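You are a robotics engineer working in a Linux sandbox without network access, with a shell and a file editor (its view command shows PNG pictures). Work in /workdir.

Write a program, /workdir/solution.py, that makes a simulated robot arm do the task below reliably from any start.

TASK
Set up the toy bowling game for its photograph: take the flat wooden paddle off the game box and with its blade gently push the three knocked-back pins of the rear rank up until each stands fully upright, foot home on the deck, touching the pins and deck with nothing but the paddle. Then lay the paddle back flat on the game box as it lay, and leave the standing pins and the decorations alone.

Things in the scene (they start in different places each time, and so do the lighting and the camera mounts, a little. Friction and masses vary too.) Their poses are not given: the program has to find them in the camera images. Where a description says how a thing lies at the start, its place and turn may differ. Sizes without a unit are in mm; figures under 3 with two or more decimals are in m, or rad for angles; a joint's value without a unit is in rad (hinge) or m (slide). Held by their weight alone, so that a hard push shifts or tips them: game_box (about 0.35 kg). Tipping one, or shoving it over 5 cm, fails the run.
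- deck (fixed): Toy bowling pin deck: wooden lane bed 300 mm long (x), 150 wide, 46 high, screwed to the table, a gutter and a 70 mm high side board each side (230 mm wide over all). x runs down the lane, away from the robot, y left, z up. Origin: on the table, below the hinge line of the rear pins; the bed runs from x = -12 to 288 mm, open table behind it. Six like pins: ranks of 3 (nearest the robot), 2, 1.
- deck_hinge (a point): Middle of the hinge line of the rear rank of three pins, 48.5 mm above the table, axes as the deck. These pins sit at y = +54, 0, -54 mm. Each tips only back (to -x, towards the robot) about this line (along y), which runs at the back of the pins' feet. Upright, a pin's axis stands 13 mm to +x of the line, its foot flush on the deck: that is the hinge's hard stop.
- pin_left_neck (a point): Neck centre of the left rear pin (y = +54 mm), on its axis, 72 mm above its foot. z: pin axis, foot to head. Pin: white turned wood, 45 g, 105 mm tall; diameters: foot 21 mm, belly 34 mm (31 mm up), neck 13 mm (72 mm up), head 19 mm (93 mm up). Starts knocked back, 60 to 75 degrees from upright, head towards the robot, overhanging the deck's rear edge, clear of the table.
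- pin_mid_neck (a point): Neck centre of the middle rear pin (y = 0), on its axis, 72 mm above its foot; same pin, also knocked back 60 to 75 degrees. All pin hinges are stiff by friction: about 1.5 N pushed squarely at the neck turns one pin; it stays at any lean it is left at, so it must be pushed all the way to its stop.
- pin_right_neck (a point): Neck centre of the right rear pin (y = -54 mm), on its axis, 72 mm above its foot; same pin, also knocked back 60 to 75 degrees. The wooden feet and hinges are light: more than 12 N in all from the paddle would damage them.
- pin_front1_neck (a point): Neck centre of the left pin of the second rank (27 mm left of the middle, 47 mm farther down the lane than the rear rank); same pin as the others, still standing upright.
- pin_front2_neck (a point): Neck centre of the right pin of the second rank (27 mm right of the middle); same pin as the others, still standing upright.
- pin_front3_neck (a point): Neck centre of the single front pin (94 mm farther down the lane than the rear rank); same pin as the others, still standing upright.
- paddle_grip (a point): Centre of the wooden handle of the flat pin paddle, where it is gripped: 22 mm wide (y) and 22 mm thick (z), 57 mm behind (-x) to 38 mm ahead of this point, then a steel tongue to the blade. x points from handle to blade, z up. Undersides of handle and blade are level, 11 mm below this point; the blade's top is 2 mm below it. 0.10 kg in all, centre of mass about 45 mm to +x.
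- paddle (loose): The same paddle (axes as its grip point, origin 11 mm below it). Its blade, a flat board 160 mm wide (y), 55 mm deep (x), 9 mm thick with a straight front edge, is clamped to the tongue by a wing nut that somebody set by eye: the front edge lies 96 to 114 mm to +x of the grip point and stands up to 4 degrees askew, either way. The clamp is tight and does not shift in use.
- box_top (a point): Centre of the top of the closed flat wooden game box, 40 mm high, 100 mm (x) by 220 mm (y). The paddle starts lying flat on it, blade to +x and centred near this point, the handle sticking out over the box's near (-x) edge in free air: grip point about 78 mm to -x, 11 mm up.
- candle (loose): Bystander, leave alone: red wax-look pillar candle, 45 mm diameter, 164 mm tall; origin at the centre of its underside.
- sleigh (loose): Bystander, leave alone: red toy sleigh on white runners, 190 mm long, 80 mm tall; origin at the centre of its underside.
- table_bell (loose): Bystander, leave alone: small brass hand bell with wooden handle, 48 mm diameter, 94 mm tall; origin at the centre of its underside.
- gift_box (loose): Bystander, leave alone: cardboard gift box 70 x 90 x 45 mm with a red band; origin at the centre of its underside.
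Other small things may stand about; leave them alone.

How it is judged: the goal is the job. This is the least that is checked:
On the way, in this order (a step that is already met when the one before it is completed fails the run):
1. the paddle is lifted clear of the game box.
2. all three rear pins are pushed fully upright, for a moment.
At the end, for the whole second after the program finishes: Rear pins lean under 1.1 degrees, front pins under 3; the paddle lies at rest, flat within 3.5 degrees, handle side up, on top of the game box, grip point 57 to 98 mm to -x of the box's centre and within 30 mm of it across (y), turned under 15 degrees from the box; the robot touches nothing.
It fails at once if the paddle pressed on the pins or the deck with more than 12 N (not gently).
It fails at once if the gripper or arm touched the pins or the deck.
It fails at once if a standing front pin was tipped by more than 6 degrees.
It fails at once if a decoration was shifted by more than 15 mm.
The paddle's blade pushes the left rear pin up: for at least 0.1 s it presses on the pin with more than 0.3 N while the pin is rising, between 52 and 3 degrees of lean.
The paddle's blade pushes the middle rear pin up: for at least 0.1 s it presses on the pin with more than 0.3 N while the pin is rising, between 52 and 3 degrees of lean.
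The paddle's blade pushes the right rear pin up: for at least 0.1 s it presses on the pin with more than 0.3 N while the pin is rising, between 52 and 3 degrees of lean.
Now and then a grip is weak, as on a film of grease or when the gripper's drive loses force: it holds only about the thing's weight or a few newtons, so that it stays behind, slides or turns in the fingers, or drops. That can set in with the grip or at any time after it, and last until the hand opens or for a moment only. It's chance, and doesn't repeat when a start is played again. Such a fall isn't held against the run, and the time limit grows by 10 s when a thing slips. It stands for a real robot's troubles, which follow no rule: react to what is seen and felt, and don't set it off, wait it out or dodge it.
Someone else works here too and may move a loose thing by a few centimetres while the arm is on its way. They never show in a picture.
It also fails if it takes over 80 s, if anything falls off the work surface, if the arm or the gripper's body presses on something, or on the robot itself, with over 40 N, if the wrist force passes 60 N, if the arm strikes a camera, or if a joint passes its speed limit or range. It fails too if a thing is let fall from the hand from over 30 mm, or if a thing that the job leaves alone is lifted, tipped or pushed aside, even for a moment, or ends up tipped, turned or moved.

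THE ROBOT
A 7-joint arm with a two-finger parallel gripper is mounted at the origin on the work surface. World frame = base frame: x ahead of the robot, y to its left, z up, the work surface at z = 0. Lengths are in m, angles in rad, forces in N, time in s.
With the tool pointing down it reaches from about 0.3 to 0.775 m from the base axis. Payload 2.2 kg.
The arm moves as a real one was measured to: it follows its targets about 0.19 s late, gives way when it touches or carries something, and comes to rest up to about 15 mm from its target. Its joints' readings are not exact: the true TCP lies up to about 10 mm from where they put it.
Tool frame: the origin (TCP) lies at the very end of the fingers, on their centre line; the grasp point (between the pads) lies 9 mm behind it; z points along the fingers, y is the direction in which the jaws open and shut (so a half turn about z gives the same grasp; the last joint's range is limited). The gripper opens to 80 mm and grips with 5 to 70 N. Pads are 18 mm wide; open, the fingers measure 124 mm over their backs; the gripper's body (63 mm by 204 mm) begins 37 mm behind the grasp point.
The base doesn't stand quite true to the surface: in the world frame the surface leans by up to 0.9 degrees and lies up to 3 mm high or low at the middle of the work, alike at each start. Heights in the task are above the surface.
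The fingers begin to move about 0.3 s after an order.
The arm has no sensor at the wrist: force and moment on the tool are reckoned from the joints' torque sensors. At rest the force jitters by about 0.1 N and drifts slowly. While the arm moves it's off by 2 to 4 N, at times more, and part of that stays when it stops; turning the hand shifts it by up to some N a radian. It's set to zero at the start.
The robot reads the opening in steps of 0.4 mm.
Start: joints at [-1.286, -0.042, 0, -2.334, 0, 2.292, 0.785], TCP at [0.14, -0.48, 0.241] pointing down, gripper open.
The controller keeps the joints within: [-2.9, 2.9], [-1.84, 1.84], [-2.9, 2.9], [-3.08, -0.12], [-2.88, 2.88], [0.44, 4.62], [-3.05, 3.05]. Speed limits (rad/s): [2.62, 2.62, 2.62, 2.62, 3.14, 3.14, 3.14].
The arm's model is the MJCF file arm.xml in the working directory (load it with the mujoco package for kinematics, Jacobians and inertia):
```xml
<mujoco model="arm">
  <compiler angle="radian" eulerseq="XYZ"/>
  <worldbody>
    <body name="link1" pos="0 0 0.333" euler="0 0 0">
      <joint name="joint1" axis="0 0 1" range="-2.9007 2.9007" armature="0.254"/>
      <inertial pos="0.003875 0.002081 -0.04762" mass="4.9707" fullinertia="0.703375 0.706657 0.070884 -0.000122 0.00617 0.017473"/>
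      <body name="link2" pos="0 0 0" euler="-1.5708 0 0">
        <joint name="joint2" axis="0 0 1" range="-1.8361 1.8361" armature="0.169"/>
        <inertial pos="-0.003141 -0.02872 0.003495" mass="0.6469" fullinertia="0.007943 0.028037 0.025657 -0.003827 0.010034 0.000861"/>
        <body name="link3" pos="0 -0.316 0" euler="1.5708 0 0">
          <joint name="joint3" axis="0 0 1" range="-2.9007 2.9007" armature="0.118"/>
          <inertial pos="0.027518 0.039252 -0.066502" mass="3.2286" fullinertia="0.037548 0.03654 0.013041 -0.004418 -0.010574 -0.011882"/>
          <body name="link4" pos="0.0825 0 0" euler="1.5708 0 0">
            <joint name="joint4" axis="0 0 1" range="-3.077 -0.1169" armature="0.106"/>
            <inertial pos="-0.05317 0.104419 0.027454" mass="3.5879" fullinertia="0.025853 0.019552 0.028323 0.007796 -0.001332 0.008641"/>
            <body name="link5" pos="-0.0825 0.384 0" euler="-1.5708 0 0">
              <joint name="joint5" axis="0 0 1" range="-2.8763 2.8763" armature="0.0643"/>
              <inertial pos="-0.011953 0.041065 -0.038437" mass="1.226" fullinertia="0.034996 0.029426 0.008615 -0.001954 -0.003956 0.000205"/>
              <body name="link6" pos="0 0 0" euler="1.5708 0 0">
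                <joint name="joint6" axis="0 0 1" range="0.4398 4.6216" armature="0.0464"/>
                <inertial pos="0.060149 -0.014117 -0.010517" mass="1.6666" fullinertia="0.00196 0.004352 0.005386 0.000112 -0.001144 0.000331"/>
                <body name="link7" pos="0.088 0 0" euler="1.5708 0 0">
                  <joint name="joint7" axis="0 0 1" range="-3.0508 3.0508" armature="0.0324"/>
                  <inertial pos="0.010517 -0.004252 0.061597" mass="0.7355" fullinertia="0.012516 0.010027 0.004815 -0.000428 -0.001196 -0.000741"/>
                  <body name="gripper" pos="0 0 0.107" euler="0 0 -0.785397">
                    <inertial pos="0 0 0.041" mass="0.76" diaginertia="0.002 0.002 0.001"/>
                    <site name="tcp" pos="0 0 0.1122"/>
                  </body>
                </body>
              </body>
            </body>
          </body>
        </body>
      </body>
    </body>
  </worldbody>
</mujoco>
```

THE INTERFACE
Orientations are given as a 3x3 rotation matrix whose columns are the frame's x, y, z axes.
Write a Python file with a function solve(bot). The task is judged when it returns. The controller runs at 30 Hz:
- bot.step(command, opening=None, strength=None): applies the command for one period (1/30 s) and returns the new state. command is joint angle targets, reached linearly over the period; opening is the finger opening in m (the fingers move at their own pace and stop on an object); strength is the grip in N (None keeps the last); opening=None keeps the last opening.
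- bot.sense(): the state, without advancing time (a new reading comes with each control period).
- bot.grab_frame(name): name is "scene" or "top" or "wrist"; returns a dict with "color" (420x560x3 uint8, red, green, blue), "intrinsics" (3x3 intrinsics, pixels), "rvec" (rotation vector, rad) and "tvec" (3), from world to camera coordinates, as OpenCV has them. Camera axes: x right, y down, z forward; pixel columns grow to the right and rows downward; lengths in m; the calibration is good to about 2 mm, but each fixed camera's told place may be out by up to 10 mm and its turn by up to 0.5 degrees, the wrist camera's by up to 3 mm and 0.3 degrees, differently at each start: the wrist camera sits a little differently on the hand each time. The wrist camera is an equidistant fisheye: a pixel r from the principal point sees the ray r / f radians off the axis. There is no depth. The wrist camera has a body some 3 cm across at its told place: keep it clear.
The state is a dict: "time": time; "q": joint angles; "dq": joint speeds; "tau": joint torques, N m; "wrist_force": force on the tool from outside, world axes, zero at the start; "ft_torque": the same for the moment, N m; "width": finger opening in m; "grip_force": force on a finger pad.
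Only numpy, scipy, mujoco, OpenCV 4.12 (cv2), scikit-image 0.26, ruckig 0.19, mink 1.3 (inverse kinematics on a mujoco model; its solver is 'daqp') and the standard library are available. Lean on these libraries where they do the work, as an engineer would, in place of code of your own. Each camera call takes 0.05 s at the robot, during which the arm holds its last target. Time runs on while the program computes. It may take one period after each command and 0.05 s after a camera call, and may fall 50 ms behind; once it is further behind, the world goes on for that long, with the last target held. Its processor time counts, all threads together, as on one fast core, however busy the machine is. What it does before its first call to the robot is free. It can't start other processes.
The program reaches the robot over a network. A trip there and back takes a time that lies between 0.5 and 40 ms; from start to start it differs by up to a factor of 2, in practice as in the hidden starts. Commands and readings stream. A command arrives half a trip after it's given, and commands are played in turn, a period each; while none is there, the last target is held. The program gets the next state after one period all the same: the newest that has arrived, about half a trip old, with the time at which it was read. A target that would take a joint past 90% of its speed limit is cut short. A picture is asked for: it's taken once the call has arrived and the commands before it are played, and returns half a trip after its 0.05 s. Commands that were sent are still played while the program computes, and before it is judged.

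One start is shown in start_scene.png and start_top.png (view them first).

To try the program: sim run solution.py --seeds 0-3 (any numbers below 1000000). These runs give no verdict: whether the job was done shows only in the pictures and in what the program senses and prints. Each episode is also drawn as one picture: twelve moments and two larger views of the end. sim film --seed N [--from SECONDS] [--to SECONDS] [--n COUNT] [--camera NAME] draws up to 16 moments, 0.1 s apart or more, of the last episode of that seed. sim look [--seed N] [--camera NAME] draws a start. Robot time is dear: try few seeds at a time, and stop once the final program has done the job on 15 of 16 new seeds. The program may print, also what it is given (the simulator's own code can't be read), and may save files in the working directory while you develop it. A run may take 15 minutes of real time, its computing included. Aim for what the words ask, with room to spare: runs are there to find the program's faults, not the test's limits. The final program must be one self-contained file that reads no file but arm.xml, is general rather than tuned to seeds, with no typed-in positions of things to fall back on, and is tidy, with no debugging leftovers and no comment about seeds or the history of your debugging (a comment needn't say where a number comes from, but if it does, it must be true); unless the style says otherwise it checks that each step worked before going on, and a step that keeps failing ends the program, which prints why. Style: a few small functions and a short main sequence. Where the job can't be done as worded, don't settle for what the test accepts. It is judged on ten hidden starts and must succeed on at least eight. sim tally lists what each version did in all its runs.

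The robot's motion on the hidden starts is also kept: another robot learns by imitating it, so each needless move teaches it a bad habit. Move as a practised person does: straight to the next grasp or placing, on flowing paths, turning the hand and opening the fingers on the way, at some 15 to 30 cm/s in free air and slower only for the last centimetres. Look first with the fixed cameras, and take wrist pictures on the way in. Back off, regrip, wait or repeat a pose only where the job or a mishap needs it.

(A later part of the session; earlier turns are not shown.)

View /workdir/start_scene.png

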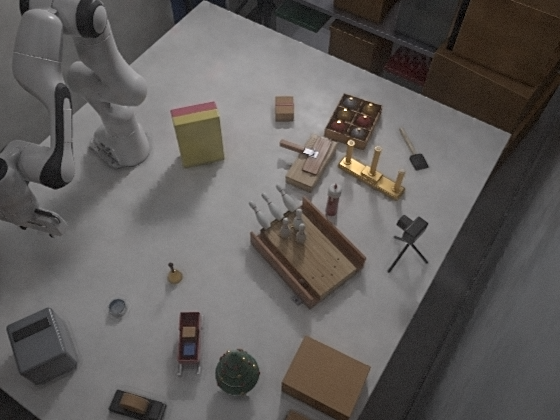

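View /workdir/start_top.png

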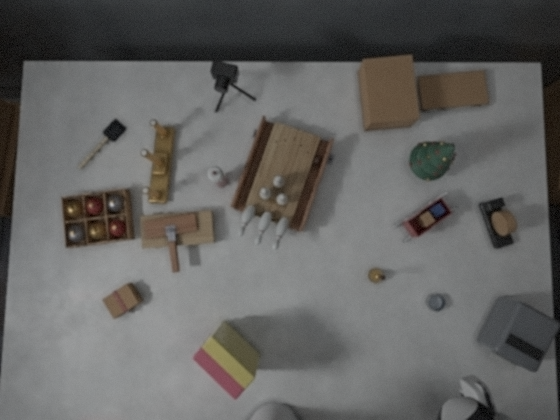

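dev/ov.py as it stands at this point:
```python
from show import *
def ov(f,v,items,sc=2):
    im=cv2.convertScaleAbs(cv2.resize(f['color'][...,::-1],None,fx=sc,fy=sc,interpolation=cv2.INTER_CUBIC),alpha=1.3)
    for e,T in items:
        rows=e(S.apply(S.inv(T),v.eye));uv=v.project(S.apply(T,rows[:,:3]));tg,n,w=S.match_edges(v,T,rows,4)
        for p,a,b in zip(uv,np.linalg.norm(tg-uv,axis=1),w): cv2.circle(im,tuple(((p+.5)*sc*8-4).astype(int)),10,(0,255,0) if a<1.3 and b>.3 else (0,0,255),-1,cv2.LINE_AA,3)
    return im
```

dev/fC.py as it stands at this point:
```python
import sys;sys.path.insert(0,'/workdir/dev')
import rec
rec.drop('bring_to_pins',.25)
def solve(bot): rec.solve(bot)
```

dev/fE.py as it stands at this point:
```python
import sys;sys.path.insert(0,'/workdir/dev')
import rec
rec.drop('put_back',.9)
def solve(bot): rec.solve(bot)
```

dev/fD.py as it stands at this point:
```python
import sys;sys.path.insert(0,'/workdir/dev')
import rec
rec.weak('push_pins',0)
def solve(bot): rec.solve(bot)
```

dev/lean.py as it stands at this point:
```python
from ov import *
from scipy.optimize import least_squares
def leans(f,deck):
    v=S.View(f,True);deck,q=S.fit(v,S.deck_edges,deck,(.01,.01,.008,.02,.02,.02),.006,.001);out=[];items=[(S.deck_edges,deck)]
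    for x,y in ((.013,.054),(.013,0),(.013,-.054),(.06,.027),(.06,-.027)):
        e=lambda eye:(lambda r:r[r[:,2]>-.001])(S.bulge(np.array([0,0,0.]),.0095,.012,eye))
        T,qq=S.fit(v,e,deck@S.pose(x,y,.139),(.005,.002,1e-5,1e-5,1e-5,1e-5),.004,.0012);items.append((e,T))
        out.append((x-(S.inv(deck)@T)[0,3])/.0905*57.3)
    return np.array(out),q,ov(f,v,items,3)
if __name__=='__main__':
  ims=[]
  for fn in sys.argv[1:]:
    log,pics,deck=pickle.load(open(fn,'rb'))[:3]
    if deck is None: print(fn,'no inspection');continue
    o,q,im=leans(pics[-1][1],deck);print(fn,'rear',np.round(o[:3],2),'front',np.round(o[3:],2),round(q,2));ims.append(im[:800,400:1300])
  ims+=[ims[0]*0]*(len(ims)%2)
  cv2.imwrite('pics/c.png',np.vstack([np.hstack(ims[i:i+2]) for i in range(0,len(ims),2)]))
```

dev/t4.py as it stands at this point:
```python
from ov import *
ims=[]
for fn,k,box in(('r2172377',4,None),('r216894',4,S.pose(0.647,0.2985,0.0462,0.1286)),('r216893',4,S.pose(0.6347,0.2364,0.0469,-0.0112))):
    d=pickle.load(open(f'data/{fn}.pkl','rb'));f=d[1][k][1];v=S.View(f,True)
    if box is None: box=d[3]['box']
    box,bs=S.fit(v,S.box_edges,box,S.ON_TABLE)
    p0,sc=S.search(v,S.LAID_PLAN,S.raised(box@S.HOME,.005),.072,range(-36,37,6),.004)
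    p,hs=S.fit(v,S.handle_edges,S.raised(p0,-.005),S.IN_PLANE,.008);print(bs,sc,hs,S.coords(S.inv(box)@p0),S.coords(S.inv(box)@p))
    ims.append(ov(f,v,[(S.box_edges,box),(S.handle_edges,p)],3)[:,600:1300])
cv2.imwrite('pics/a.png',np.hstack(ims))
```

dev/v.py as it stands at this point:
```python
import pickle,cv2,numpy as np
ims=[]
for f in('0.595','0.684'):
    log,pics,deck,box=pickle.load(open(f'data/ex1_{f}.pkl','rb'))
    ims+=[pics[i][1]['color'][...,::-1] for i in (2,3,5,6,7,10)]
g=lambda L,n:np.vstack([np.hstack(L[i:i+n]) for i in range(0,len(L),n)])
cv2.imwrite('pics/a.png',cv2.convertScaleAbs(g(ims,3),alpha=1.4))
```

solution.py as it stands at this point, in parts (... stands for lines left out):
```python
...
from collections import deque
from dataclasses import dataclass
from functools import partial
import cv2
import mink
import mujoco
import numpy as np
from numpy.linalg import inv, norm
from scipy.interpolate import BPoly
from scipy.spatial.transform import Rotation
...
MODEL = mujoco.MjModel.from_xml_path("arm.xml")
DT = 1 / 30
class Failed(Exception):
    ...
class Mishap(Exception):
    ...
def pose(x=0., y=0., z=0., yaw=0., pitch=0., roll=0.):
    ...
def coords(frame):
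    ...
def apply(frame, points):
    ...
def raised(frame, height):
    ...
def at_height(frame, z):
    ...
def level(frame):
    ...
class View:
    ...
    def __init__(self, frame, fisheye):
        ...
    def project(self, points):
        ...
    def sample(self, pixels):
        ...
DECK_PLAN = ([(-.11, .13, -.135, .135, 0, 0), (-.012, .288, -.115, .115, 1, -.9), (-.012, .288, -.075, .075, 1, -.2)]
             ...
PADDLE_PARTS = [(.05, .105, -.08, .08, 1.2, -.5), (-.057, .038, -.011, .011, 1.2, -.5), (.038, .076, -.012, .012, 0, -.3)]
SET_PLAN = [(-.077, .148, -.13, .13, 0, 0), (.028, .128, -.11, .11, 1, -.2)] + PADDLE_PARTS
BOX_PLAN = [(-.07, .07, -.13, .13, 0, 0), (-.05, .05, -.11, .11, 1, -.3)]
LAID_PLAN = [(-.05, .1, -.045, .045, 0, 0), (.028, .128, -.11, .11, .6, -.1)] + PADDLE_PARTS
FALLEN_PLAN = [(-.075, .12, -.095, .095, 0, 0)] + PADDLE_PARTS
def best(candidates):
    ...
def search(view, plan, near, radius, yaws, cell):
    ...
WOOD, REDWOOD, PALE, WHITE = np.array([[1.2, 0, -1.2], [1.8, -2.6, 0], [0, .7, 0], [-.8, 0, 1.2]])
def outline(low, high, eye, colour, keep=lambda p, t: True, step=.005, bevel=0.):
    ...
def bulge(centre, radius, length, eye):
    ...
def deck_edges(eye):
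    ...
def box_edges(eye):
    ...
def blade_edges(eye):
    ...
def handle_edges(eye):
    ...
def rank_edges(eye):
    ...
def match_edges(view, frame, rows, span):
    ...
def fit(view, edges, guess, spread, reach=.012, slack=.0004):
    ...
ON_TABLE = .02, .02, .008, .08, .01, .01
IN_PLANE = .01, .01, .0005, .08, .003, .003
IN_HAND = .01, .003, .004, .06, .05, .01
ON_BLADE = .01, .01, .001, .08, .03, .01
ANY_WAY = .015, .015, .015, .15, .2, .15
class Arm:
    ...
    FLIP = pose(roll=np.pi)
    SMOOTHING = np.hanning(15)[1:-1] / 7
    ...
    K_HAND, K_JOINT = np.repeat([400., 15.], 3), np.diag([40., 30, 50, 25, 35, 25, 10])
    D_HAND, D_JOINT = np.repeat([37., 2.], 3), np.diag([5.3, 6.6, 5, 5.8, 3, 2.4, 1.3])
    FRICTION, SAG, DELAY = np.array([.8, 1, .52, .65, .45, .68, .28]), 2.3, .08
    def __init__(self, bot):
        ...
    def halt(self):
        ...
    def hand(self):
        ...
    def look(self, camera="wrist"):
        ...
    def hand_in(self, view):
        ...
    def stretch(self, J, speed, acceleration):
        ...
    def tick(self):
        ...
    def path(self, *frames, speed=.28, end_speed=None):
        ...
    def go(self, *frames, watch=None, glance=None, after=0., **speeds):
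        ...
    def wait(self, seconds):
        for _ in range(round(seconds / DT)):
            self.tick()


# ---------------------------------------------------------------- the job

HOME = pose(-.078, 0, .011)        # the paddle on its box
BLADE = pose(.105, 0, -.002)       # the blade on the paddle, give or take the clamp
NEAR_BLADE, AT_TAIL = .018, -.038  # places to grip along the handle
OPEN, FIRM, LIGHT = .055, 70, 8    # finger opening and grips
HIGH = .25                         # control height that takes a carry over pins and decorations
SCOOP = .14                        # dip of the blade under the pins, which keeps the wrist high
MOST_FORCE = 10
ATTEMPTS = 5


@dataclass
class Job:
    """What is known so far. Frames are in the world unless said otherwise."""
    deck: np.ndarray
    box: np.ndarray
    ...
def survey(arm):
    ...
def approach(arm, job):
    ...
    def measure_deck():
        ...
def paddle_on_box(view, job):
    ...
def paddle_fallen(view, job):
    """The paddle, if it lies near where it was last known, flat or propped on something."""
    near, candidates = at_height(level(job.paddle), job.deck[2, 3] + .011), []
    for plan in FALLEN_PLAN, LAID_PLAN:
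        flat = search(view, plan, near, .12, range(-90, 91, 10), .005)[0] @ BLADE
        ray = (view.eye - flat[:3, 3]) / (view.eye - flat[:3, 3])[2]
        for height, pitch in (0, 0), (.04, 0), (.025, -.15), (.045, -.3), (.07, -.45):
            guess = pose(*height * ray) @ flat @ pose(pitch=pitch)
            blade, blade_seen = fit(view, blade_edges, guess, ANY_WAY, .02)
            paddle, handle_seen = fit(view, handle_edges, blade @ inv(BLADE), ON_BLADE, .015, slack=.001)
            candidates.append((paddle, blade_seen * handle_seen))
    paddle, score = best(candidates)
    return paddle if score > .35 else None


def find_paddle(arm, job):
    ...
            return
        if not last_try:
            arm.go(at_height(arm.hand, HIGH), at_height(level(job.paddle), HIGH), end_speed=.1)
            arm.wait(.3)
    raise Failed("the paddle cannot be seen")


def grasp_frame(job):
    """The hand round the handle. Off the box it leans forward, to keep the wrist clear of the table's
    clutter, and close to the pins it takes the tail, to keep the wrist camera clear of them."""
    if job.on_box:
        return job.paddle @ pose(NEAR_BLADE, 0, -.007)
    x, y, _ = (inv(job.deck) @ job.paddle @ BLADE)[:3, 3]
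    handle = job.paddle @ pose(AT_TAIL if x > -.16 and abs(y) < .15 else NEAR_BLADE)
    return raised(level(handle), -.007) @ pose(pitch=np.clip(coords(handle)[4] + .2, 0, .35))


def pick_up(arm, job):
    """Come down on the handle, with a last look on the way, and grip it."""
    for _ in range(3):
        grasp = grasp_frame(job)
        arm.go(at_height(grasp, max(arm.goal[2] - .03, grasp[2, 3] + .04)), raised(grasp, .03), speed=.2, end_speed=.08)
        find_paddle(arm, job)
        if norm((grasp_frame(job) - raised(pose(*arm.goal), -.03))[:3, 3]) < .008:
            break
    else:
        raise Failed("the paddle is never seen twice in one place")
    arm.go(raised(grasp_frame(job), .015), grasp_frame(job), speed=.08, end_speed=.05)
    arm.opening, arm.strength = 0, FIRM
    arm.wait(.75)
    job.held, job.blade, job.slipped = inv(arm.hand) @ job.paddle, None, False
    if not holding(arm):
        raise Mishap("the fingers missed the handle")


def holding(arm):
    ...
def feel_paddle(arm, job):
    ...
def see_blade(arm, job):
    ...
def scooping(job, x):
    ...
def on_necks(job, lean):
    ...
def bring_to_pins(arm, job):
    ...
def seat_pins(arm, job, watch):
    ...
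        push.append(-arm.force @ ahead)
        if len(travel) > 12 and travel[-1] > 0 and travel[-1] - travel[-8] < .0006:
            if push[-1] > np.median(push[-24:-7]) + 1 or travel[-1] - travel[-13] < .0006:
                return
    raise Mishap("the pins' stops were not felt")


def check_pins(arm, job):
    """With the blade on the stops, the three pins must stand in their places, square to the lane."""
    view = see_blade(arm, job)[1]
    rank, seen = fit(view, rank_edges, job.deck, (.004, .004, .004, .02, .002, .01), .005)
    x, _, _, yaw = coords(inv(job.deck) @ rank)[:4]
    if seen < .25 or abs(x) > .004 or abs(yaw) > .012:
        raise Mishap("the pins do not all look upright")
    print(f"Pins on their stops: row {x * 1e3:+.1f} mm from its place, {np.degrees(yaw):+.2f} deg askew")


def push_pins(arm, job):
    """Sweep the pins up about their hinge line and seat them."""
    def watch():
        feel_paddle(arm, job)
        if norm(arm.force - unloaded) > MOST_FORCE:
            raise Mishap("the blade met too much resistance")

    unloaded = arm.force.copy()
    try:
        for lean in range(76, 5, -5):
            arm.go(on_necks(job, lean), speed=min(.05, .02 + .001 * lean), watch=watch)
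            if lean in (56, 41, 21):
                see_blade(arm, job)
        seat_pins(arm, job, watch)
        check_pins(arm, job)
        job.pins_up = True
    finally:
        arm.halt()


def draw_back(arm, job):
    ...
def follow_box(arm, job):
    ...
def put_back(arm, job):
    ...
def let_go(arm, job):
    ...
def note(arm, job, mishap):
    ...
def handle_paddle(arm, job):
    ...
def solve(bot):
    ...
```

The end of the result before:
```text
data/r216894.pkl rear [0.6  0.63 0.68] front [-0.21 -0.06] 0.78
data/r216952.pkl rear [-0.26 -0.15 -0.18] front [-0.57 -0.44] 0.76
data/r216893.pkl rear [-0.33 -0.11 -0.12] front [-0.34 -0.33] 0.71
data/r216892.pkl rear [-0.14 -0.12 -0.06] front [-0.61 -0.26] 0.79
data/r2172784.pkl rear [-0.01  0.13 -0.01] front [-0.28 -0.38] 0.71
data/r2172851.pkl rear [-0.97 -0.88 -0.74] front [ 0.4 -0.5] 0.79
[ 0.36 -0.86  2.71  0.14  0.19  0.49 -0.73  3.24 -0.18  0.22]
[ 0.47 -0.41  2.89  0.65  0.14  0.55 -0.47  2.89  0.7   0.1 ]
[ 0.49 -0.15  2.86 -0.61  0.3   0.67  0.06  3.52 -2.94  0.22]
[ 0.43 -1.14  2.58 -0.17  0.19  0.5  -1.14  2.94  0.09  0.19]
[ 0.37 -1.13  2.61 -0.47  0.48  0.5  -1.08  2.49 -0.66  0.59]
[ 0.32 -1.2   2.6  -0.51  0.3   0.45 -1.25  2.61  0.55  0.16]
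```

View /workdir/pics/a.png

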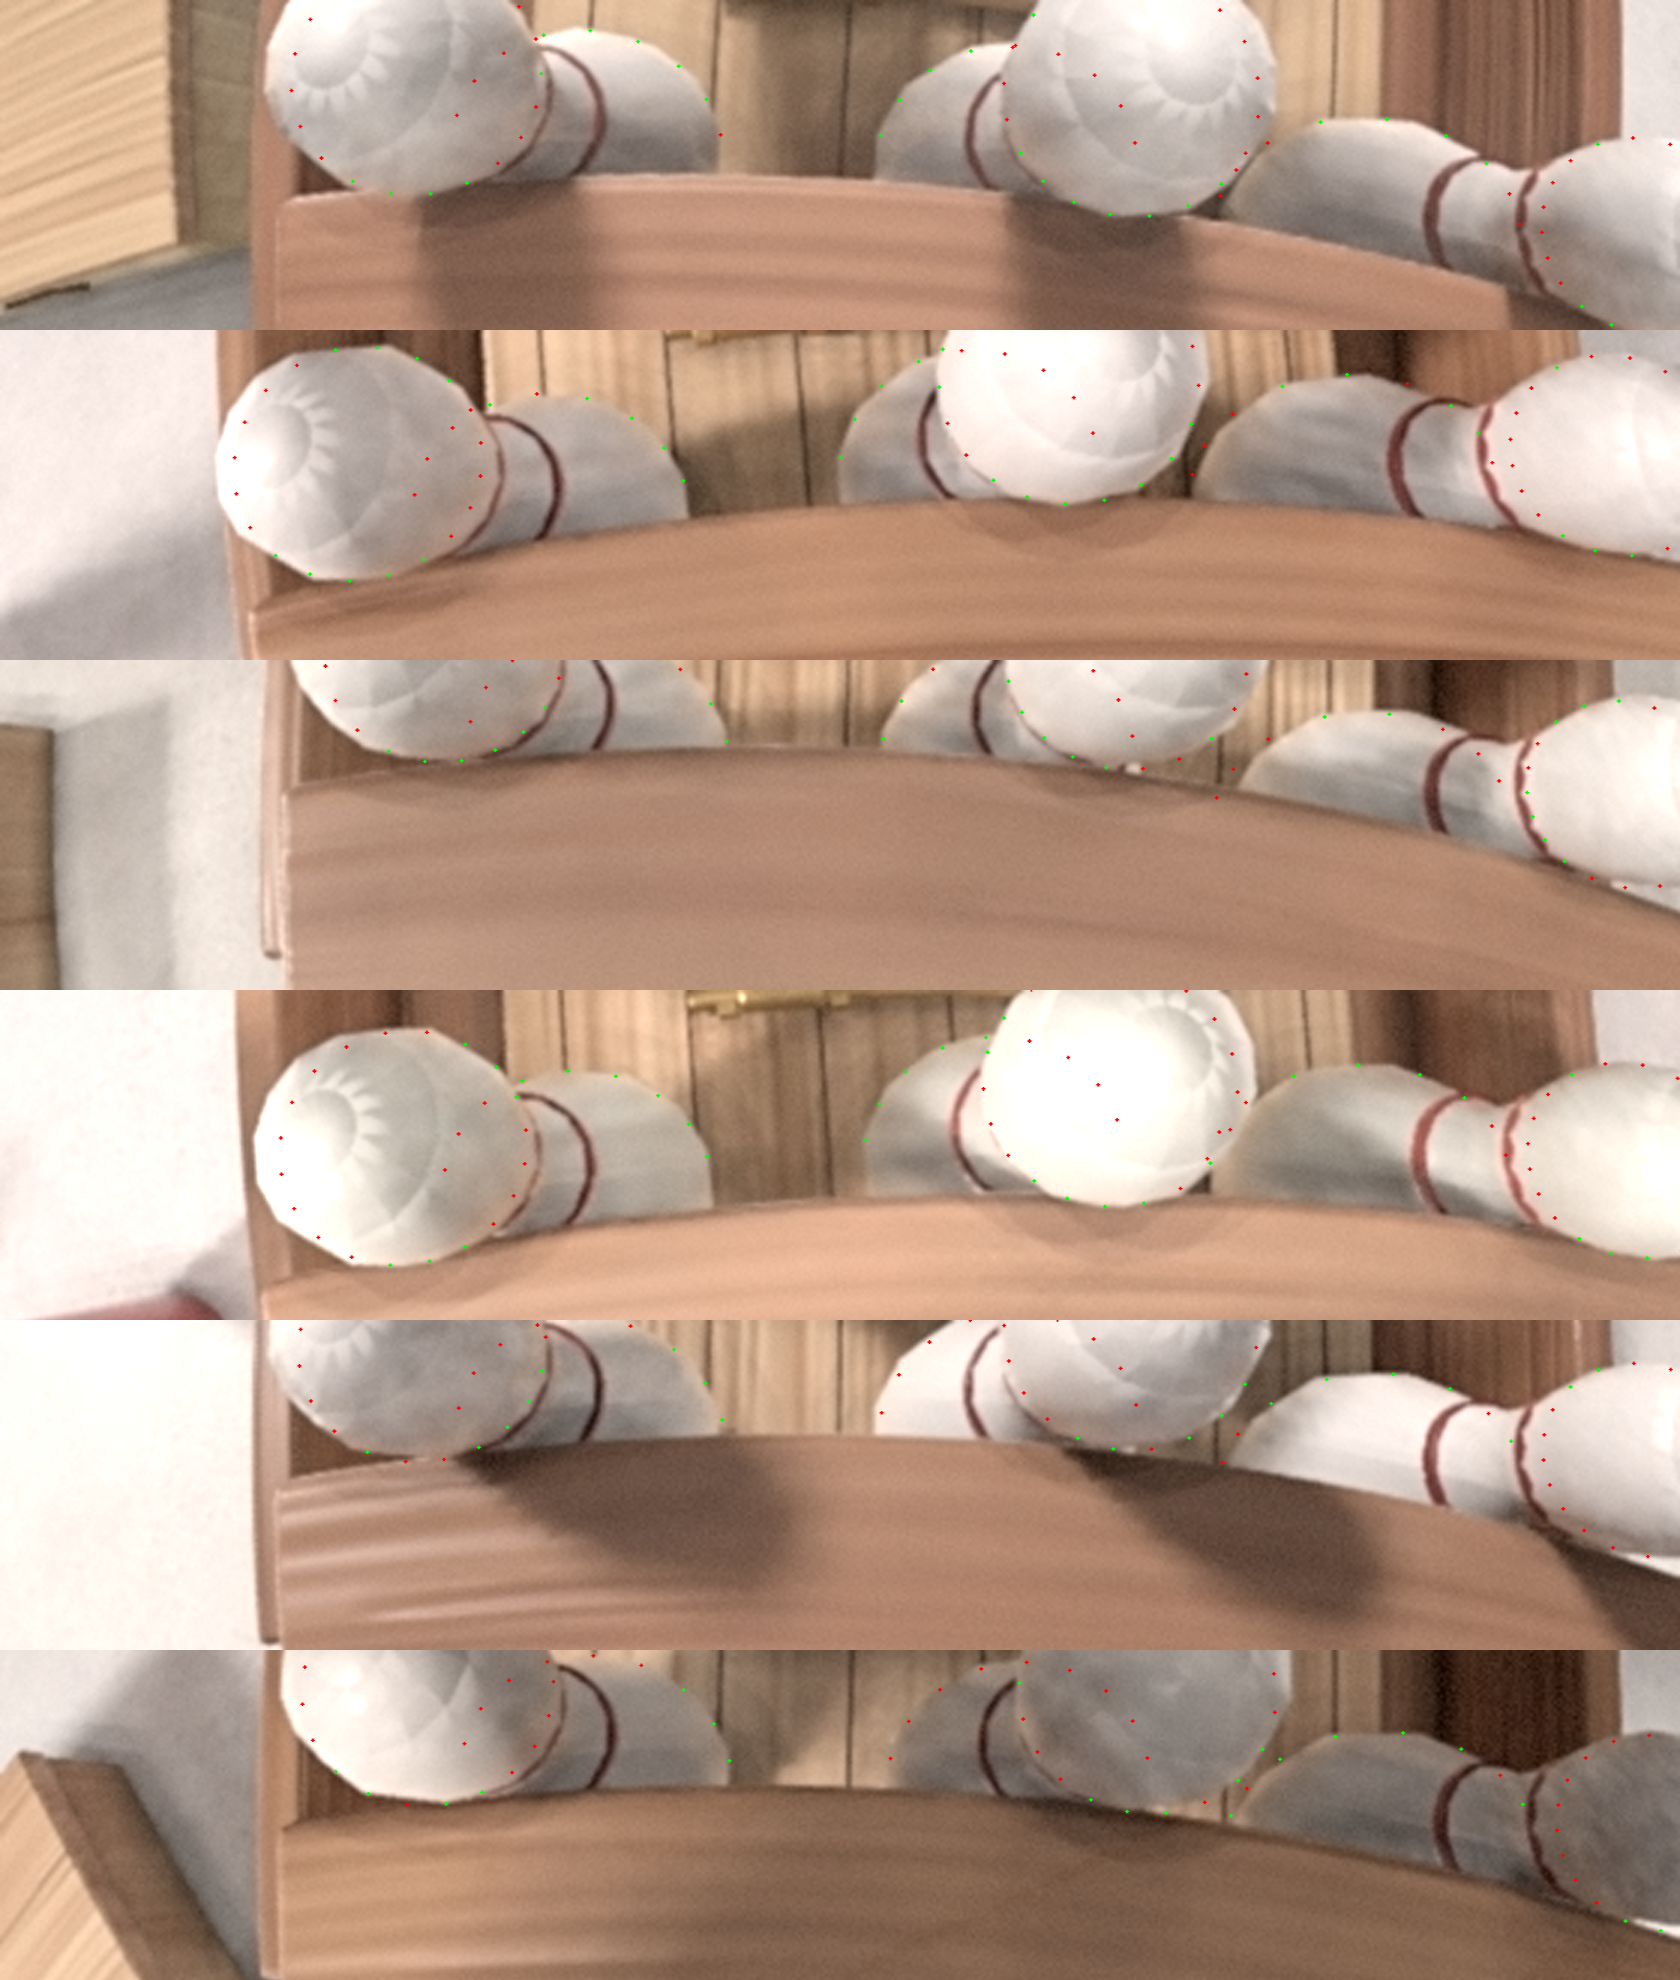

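```bash
cd /workdir; python - <<'E'
s=open('solution.py').read()
a=s.index('def check_pins');b=s.index('def push_pins')
s=s[:a]+'''def check_pins(arm, job):
    """All three pins are home if the stalled blade is square to the lane and they are seen along its edge."""
    blade, view = see_blade(arm, job)
    askew = np.degrees(coords(inv(job.deck) @ arm.hand_in(view) @ blade)[3])
    rank, seen = fit(view, rank_edges, job.deck, (.004, .004, .004, .02, .002, .01), .005, slack=.001)
    short = -(inv(job.deck) @ rank)[0, 3]
    if abs(askew) > .6 or seen < .25 or abs(short) > .004:
        raise Mishap("the pins do not all look upright")
    print(f"Pins on their stops, the blade {askew:+.2f} deg from square")


'''+s[b:]
open('solution.py','w').write(s)
E
cat > dev/t7.py <<'E'
from ov import *
from types import SimpleNamespace as NS
ims=[];ob=S.best
def best(c):
    c=list(c)
    if len(c)==10: print(np.array([[*S.coords(p),q] for p,q in c]))
    return ob(c)
S.best=best
for a in sys.argv[1:]:
    fn,t,x,y,yaw=a.split(',');d=pickle.load(open(f'data/{fn}.pkl','rb'));f=min(d[1],key=lambda p:abs(p[2]['time']-float(t)+.4))[1];v=S.View(f,True)
    job=NS(**d[3]);job.paddle=S.pose(float(x),float(y),0,float(yaw));p=S.paddle_fallen(v,job)
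    ims.append(ov(f,v,[] if p is None else [(S.handle_edges,p),(S.blade_edges,p@S.BLADE)]))
ims+=[ims[0]*0]*(len(ims)%2)
cv2.imwrite('pics/a.png',np.vstack([np.hstack(ims[i:i+2]) for i in range(0,len(ims),2)]))
E
python dev/t7.py r2172851,11.2,.44,.06,-.25 r2172851,12.7,.47,.06,-.2 r2172784,9,.44,.03,-.1 r2172784,10.6,.42,.01,-.45
```

View /workdir/pics/a.png

```text
[[ 0.481   0.0608  0.0735 -0.2823  0.4677  0.0125  0.1554]
 [ 0.4761  0.0563  0.0267 -0.197  -0.2974 -0.0327  0.5628]
 [ 0.4724  0.0559  0.0137 -0.1951 -0.2436  0.1263  0.4762]
 [ 0.474   0.0558  0.0174 -0.1938 -0.2929  0.1732  0.3051]
 [ 0.5023  0.0466 -0.0024 -0.2772 -0.799   0.0036  0.2472]
 [ 0.481   0.0608  0.0735 -0.2823  0.4677  0.0125  0.1554]
 [ 0.4761  0.0563  0.0267 -0.197  -0.2974 -0.0327  0.5628]
 [ 0.4724  0.0559  0.0137 -0.1951 -0.2436  0.1263  0.4762]
 [ 0.474   0.0558  0.0174 -0.1938 -0.2929  0.1732  0.3051]
 [ 0.5023  0.0466 -0.0024 -0.2772 -0.799   0.0036  0.2472]]
[[ 0.4704  0.0594  0.0189 -0.208  -0.0105  0.0216  0.9275]
 [ 0.4435  0.0058  0.0445 -0.1634  0.0025  0.8949  0.2683]
 [ 0.4704  0.0594  0.0188 -0.2084 -0.0091  0.0249  0.9565]
 [ 0.4703  0.0594  0.0186 -0.2087 -0.0079  0.0291  1.    ]
 [ 0.4798  0.0772  0.0714 -0.4534  0.0153  0.1705  0.1586]
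 [ 0.4704  0.0594  0.0189 -0.208  -0.0105  0.0216  0.9275]
 [ 0.4435  0.0058  0.0445 -0.1634  0.0025  0.8949  0.2683]
 [ 0.4704  0.0594  0.0188 -0.2084 -0.0091  0.0249  0.9565]
 [ 0.4703  0.0594  0.0186 -0.2087 -0.0079  0.0291  1.    ]
 [ 0.4798  0.0772  0.0714 -0.4534  0.0153  0.1705  0.1586]]
[[ 0.4241  0.015   0.0215 -0.4726 -0.0084 -0.0721  0.8798]
 [ 0.425   0.0155  0.0249 -0.4775  0.0022 -0.0304  0.8682]
 [ 0.4232  0.0142  0.0173 -0.4687 -0.0571 -0.0648  0.9048]
 [ 0.4219  0.0099 -0.0004 -0.4251 -0.3222 -0.0118  0.5346]
 [ 0.4558  0.0205  0.0155 -0.2926 -0.7426 -0.295   0.    ]
 [ 0.4232  0.0142  0.0173 -0.467  -0.0604 -0.0485  0.9344]
 [ 0.4252  0.0158  0.026  -0.4815  0.0165 -0.0335  0.8487]
 [ 0.4245  0.0148  0.0215 -0.4658 -0.0387 -0.0415  0.8975]
 [ 0.4216  0.0098 -0.0016 -0.4257 -0.328  -0.0157  0.5122]
 [ 0.4569  0.0236  0.0145 -0.3074 -0.7373 -0.2711  0.    ]]
[[ 0.4213  0.0158  0.0151 -0.4701 -0.0131 -0.0365  0.9091]
 [ 0.4689  0.0936  0.0266 -0.5171  0.0621 -0.8498  0.004 ]
 [ 0.4212  0.0158  0.0147 -0.4712 -0.0104 -0.0072  0.9091]
 [ 0.4422  0.0333  0.0176 -0.4139 -0.475  -0.0868  0.    ]
 [ 0.4441  0.0414  0.0271 -0.3424 -0.3899 -0.3111  0.    ]
 [ 0.4213  0.0158  0.0151 -0.4701 -0.0131 -0.0365  0.9091]
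 [ 0.4689  0.0936  0.0266 -0.5171  0.0621 -0.8498  0.004 ]
 [ 0.4212  0.0158  0.0147 -0.4712 -0.0104 -0.0072  0.9091]
 [ 0.4422  0.0333  0.0176 -0.4139 -0.475  -0.0868  0.    ]
 [ 0.4441  0.0414  0.0271 -0.3424 -0.3899 -0.3111  0.    ]]
```

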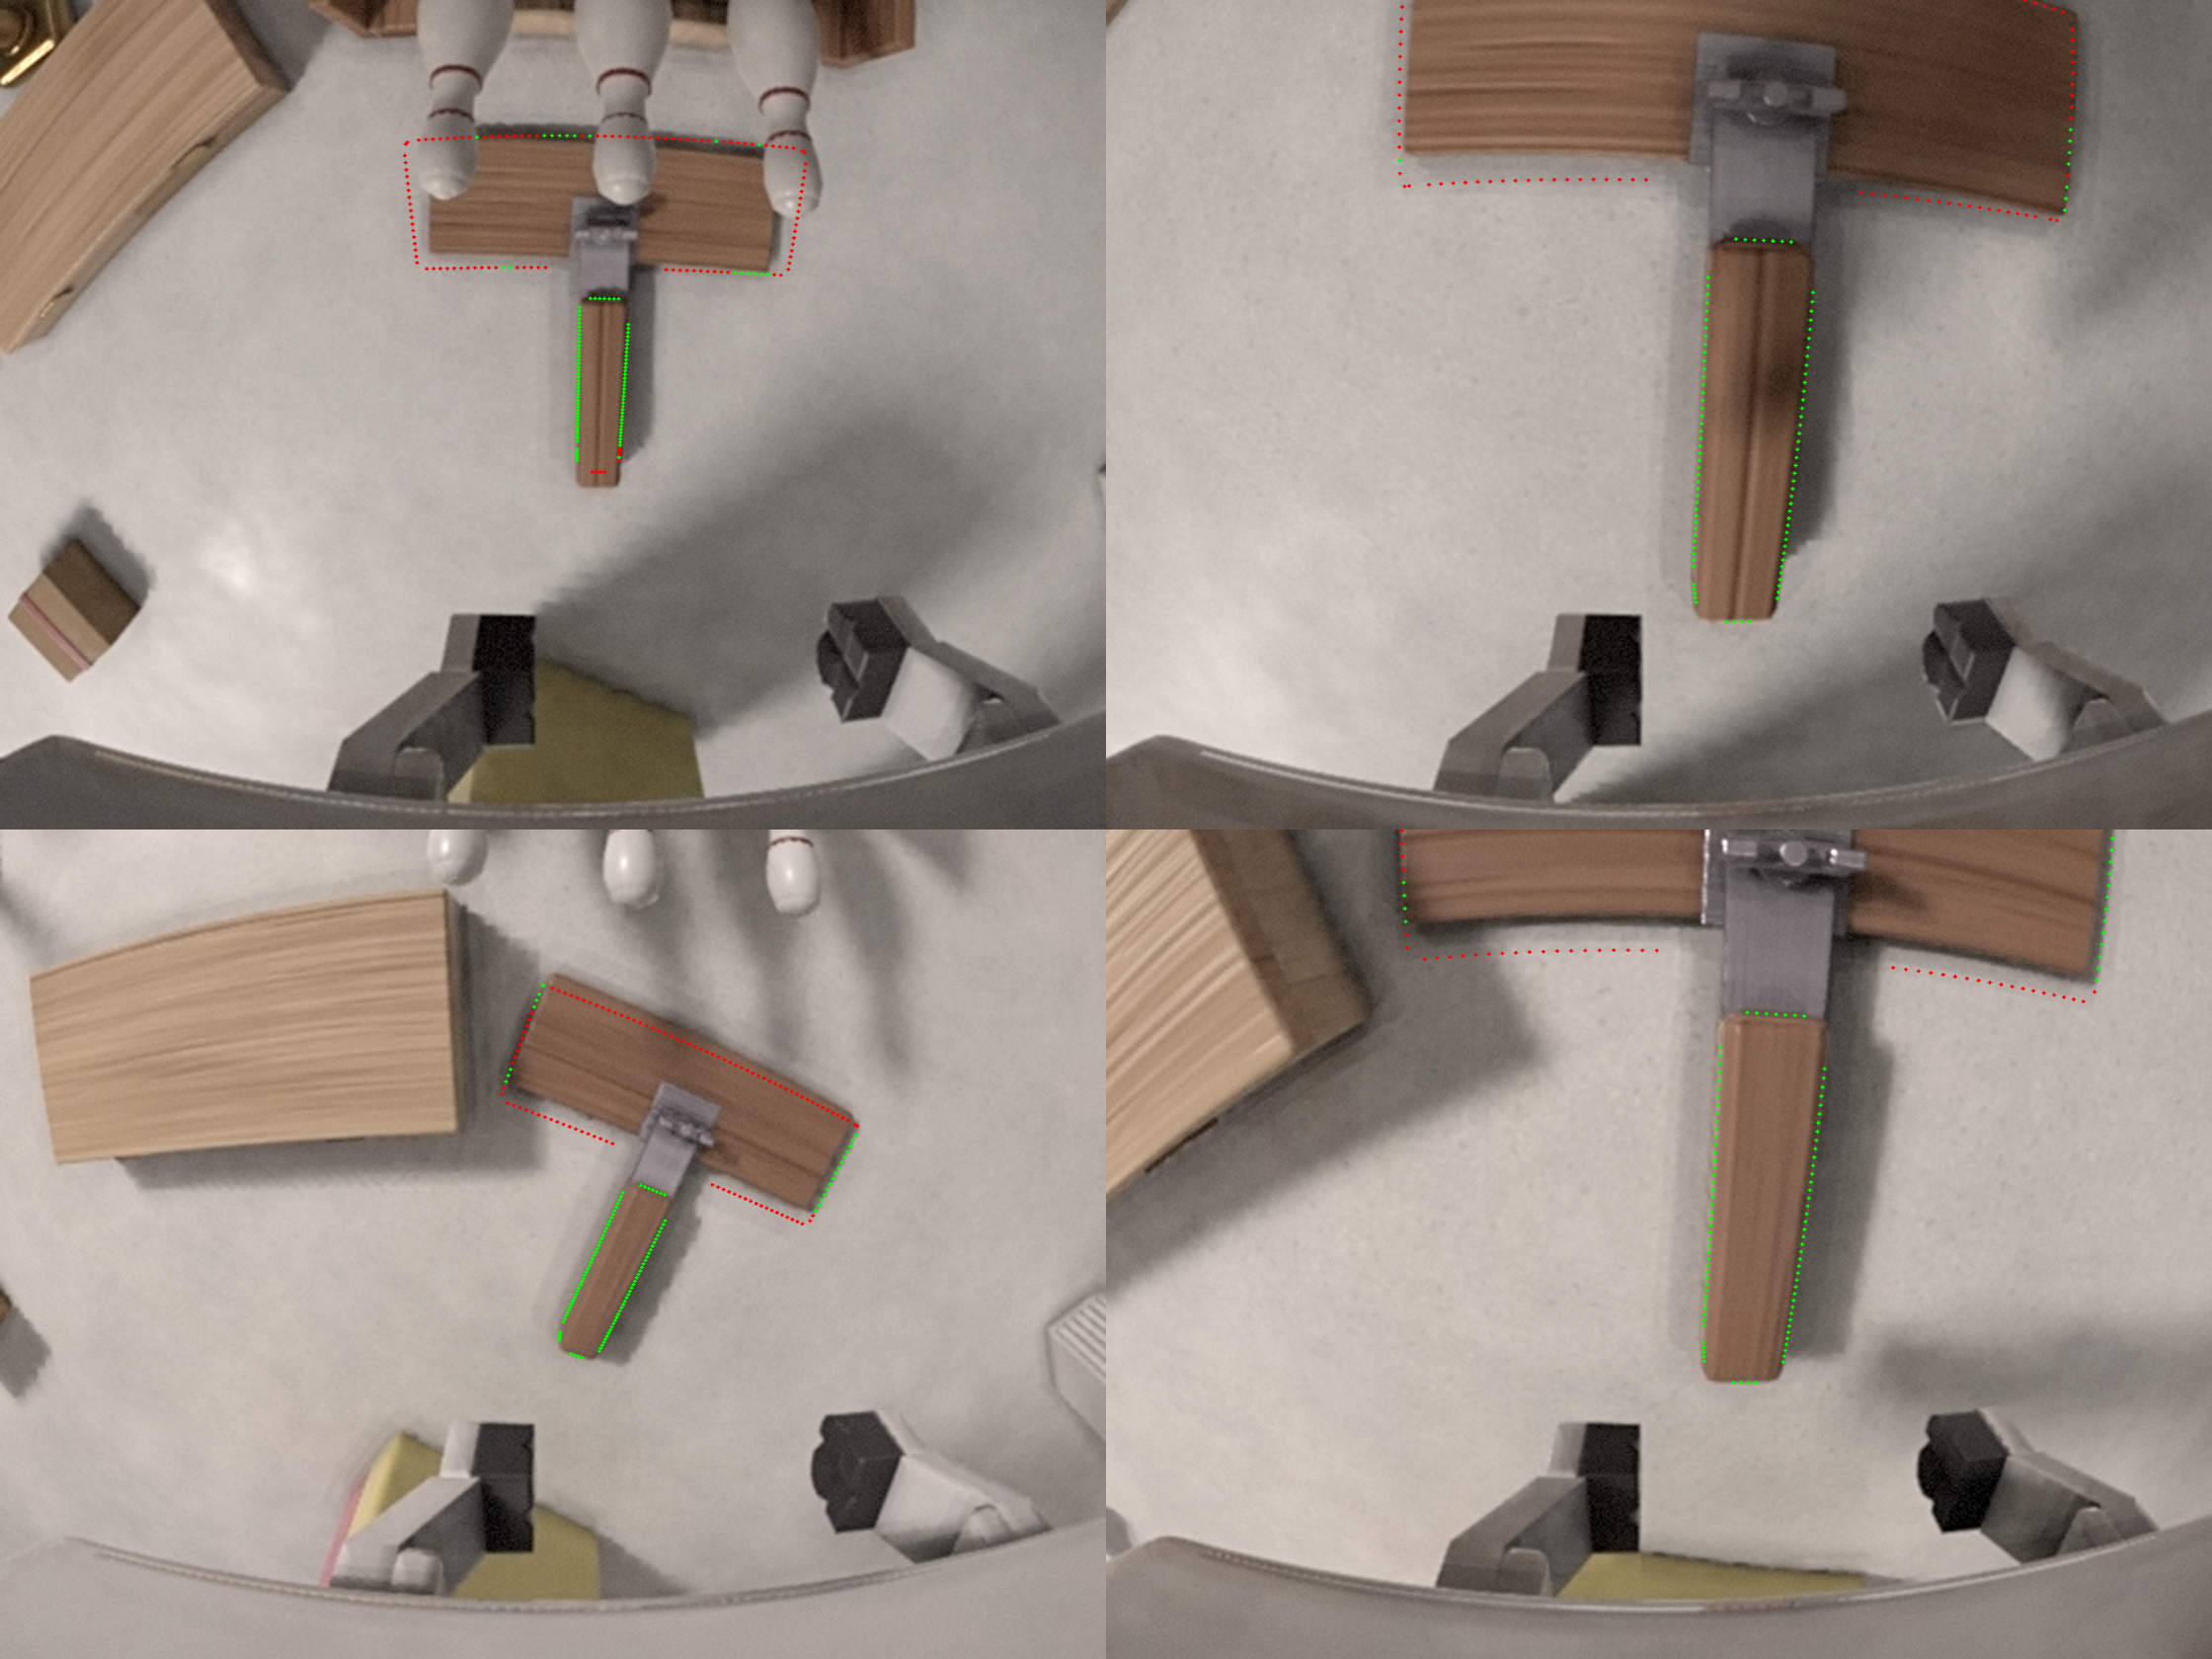

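```bash
cd /workdir; python - <<'E'
s=open('solution.py').read()
def rep(a,b):
    global s
    assert s.count(a)==1,a
    s=s.replace(a,b)
rep('''            blade, blade_seen = fit(view, blade_edges, guess, ANY_WAY, .02)
''','''            blade, blade_seen = fit(view, blade_edges, guess, ANY_WAY if pitch else IN_PLANE, .02 if pitch else .012)
''')
rep("blade_seen * handle_seen))","blade_seen * handle_seen * (.85 if pitch else 1)))")
rep("score > .35 else","score > .3 else")
a=s.index('def grasp_frame');b=s.index('def pick_up')
s=s[:a]+'''def grasp_frame(job):
    """The hand round the handle. Off the box it leans forward, which keeps the wrist clear of the table's
    clutter. Close to the pins it holds further back and leans less, to keep the wrist camera off them."""
    if job.on_box:
        return job.paddle @ pose(NEAR_BLADE, 0, -.007)
    x, y, _ = (inv(job.deck) @ job.paddle)[:3, 3]
    room = (-.02 if job.pins_up else -.11) - x - CAMERA_AHEAD if abs(y) < .15 else 1.
    lean = np.clip((room - AT_TAIL) / CAMERA_UP, 0, .2)
    handle = job.paddle @ pose(np.clip(room - lean * CAMERA_UP, AT_TAIL, NEAR_BLADE))
    return raised(level(handle), -.007) @ pose(pitch=np.clip(coords(handle)[4] + lean, 0, .35))


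'''+s[b:]
rep('''HOME = pose(-.078, 0, .011)        # the paddle on its box
BLADE = pose(.105, 0, -.002)       # the blade on the paddle, give or take the clamp
NEAR_BLADE, AT_TAIL = .018, -.038  # places to grip along the handle
OPEN, FIRM, LIGHT = .055, 70, 8    # finger opening and grips
HIGH = .25                         # control height that takes a carry over pins and decorations
SCOOP = .14                        # dip of the blade under the pins, which keeps the wrist high
MOST_FORCE = 10
''','''HOME = pose(-.078, 0, .011)           # the paddle on its box
BLADE = pose(.105, 0, -.002)          # the blade on the paddle, give or take the clamp
NEAR_BLADE, AT_TAIL = .018, -.043     # places to grip along the handle
CAMERA_AHEAD, CAMERA_UP = .093, .092  # the front of the wrist camera, from the fingertips
OPEN, FIRM, LIGHT = .055, 70, 8       # finger opening and grips
HIGH = .25                            # control height that takes a carry over pins and decorations
SCOOP = .14                           # dip of the blade under the pins, which keeps the wrist high
MOST_FORCE = 10
''')
open('solution.py','w').write(s)
E
python dev/t7.py r2172851,11.2,.44,.06,-.25 r2172784,9,.44,.03,-.1
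(sim run dev/fC.py --seeds 8 >/tmp/oA &  sim run dev/fE.py --seeds 9 >/tmp/oB & sim run dev/fD.py --seeds 7 >/tmp/oD; wait); cat /tmp/oA /tmp/oB /tmp/oD;  python dev/lean.py $(grep -ho '/workdir/data/r.*pkl' /tmp/o[ABD])
```

```text
[[ 0.47    0.0567  0.0177 -0.2163 -0.0125  0.0086  0.4672]
 [ 0.4775  0.0582  0.0568 -0.1877  0.0003 -0.0079  0.2206]
 [ 0.4724  0.0559  0.0137 -0.1951 -0.2436  0.1263  0.4048]
 [ 0.474   0.0558  0.0174 -0.1938 -0.2929  0.1732  0.2593]
 [ 0.5023  0.0466 -0.0024 -0.2772 -0.799   0.0036  0.2101]
 [ 0.47    0.0567  0.0177 -0.2163 -0.0125  0.0086  0.4672]
 [ 0.4775  0.0582  0.0568 -0.1877  0.0003 -0.0079  0.2206]
 [ 0.4724  0.0559  0.0137 -0.1951 -0.2436  0.1263  0.4048]
 [ 0.474   0.0558  0.0174 -0.1938 -0.2929  0.1732  0.2593]
 [ 0.5023  0.0466 -0.0024 -0.2772 -0.799   0.0036  0.2101]]
[[ 0.4219  0.014   0.0147 -0.4758 -0.0135  0.0056  0.8033]
 [ 0.4347  0.0195  0.0539 -0.4314  0.0026 -0.0036  0.27  ]
 [ 0.4232  0.0142  0.0173 -0.4687 -0.0571 -0.0648  0.769 ]
 [ 0.4219  0.0099 -0.0004 -0.4251 -0.3222 -0.0118  0.4544]
 [ 0.4558  0.0205  0.0155 -0.2926 -0.7426 -0.295   0.    ]
 [ 0.4219  0.014   0.0147 -0.4754 -0.0135  0.0056  0.7951]
 [ 0.4347  0.0194  0.0539 -0.4318  0.0028 -0.0036  0.2753]
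 [ 0.4245  0.0148  0.0215 -0.4658 -0.0387 -0.0415  0.7629]
 [ 0.4216  0.0098 -0.0016 -0.4257 -0.328  -0.0157  0.4353]
 [ 0.4569  0.0236  0.0145 -0.3074 -0.7373 -0.2711  0.    ]]
seed 8: ran (33.78 s, 0.84 s of it while the program computed)
  peaks (forces smoothed over 0.04 s; joint_speed as a share of its limit): {'wrist_N': 6.5, 'joint_speed': 0.58}
  printed:
      found 3.9 True [ 0.5086  0.1891  0.0569  0.0658  0.0029 -0.0036] [-0.0826  0.0005 -0.0377]
      found 4.4 True [ 0.508   0.1894  0.0568  0.0665  0.0022 -0.0091] [-0.0832 -0.0002 -0.0373]
    At 6.8 s the paddle left the fingers
      found 8.1 False [ 0.4689  0.1789  0.0281  0.0977 -0.3221  0.0015] [-0.123  -0.0063 -0.0088]
      found 9.6 False [ 0.4671  0.1777  0.0266  0.097  -0.3029 -0.0001] [-0.125  -0.0074 -0.0093]
      found 14.1 True [ 0.5146  0.1922  0.0581  0.0676  0.0032 -0.0092] [-0.077   0.0029 -0.0349]
      found 14.7 True [ 0.5135  0.1931  0.0568  0.073   0.0033 -0.0108] [-0.0775  0.0028 -0.0309]
    At 16.4 s the paddle left the fingers
      found 17.7 True [ 0.515   0.1925  0.0587  0.0656  0.0047 -0.0084] [-0.0767  0.0033 -0.0355]
      found 18.5 True [ 0.5133  0.1934  0.0569  0.0693  0.0043 -0.0118] [-0.0777  0.0031 -0.0345]
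    Pins on their stops, the blade +0.12 deg from square
      found 30.5 True [ 0.5096  0.1905  0.0583  0.0568  0.0051 -0.0098] [-0.0817  0.0013 -0.0462]
    Done: paddle -4, +1 mm and -2.6 deg from centred on its box
    end 30.5167
    /workdir/data/r2176092.pkl
seed 8 drawn, picture: /workdir/pics/film_19_8.png
1 run
seed 9: ran (27.36 s, 1.33 s of it while the program computed)
  peaks (forces smoothed over 0.04 s; joint_speed as a share of its limit): {'wrist_N': 12.03, 'joint_speed': 0.28}
  printed:
      found 4.7 True [ 0.4213  0.3592  0.0578  0.337   0.0035 -0.0052] [-0.0824 -0.0009 -0.0684]
      found 5.2 True [ 0.4206  0.3582  0.0569  0.333   0.0043 -0.0105] [-0.083  -0.002  -0.0725]
    Pins on their stops, the blade +0.10 deg from square
    At 14.8 s the paddle left the fingers
      found 16.3 False [ 0.4305  0.1944  0.0276 -0.0309 -0.0649  0.0346] [-0.1383 -0.1561 -0.4371]
      found 17.9 False [ 0.4231  0.1886  0.0146 -0.0642 -0.0043 -0.021 ] [-0.1473 -0.1585 -0.4698]
      found 18.5 False [ 0.421   0.188   0.0133 -0.0615  0.0116 -0.0241] [-0.1494 -0.1582 -0.4669]
      found 23.8 True [ 0.4253  0.3585  0.0586  0.3546  0.0064 -0.0092] [-0.0793 -0.0028 -0.0504]
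    Done: paddle -1, -3 mm and -2.9 deg from centred on its box
    end 23.8167
    /workdir/data/r2175592.pkl
seed 9 drawn, picture: /workdir/pics/film_20_9.png
1 run
seed 7: ran (28.72 s, 0.28 s of it while the program computed)
  peaks (forces smoothed over 0.04 s; joint_speed as a share of its limit): {'wrist_N': 6.39, 'joint_speed': 0.34}
  printed:
      found 4.2 True [ 0.5089  0.2604  0.0571  0.3204  0.0006 -0.0033] [-0.076 -0.    -0.034]
      found 4.7 True [ 0.5078  0.2608  0.0567  0.3196  0.0025 -0.0101] [-0.0771 -0.001  -0.0361]
    At 9.4 s the paddle moved in the fingers
      found 14.0 True [ 0.5151  0.2645  0.0575  0.3186  0.0056 -0.0088] [-0.0691  0.0009 -0.0363]
      found 14.6 True [ 0.5139  0.2648  0.0571  0.3192  0.0073 -0.012 ] [-0.0702  0.0006 -0.0367]
    Pins on their stops, the blade +0.11 deg from square
      found 25.8 True [ 0.5096  0.2631  0.0577  0.3141  0.0087 -0.0104] [-0.0748  0.0012 -0.0405]
    Done: paddle +3, +1 mm and -2.3 deg from centred on its box
    end 25.75
    /workdir/data/r2175294.pkl
seed 7 drawn, picture: /workdir/pics/film_21_7.png
1 run
/workdir/data/r2176092.pkl rear [-0.36 -0.27 -0.17] front [-0.76 -0.38] 0.76
/workdir/data/r2175592.pkl rear [-0.07  0.07 -0.08] front [-0.46 -0.39] 0.75
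/workdir/data/r2175294.pkl rear [-0.13 -0.1  -0.17] front [-0.28 -0.41] 0.79
```

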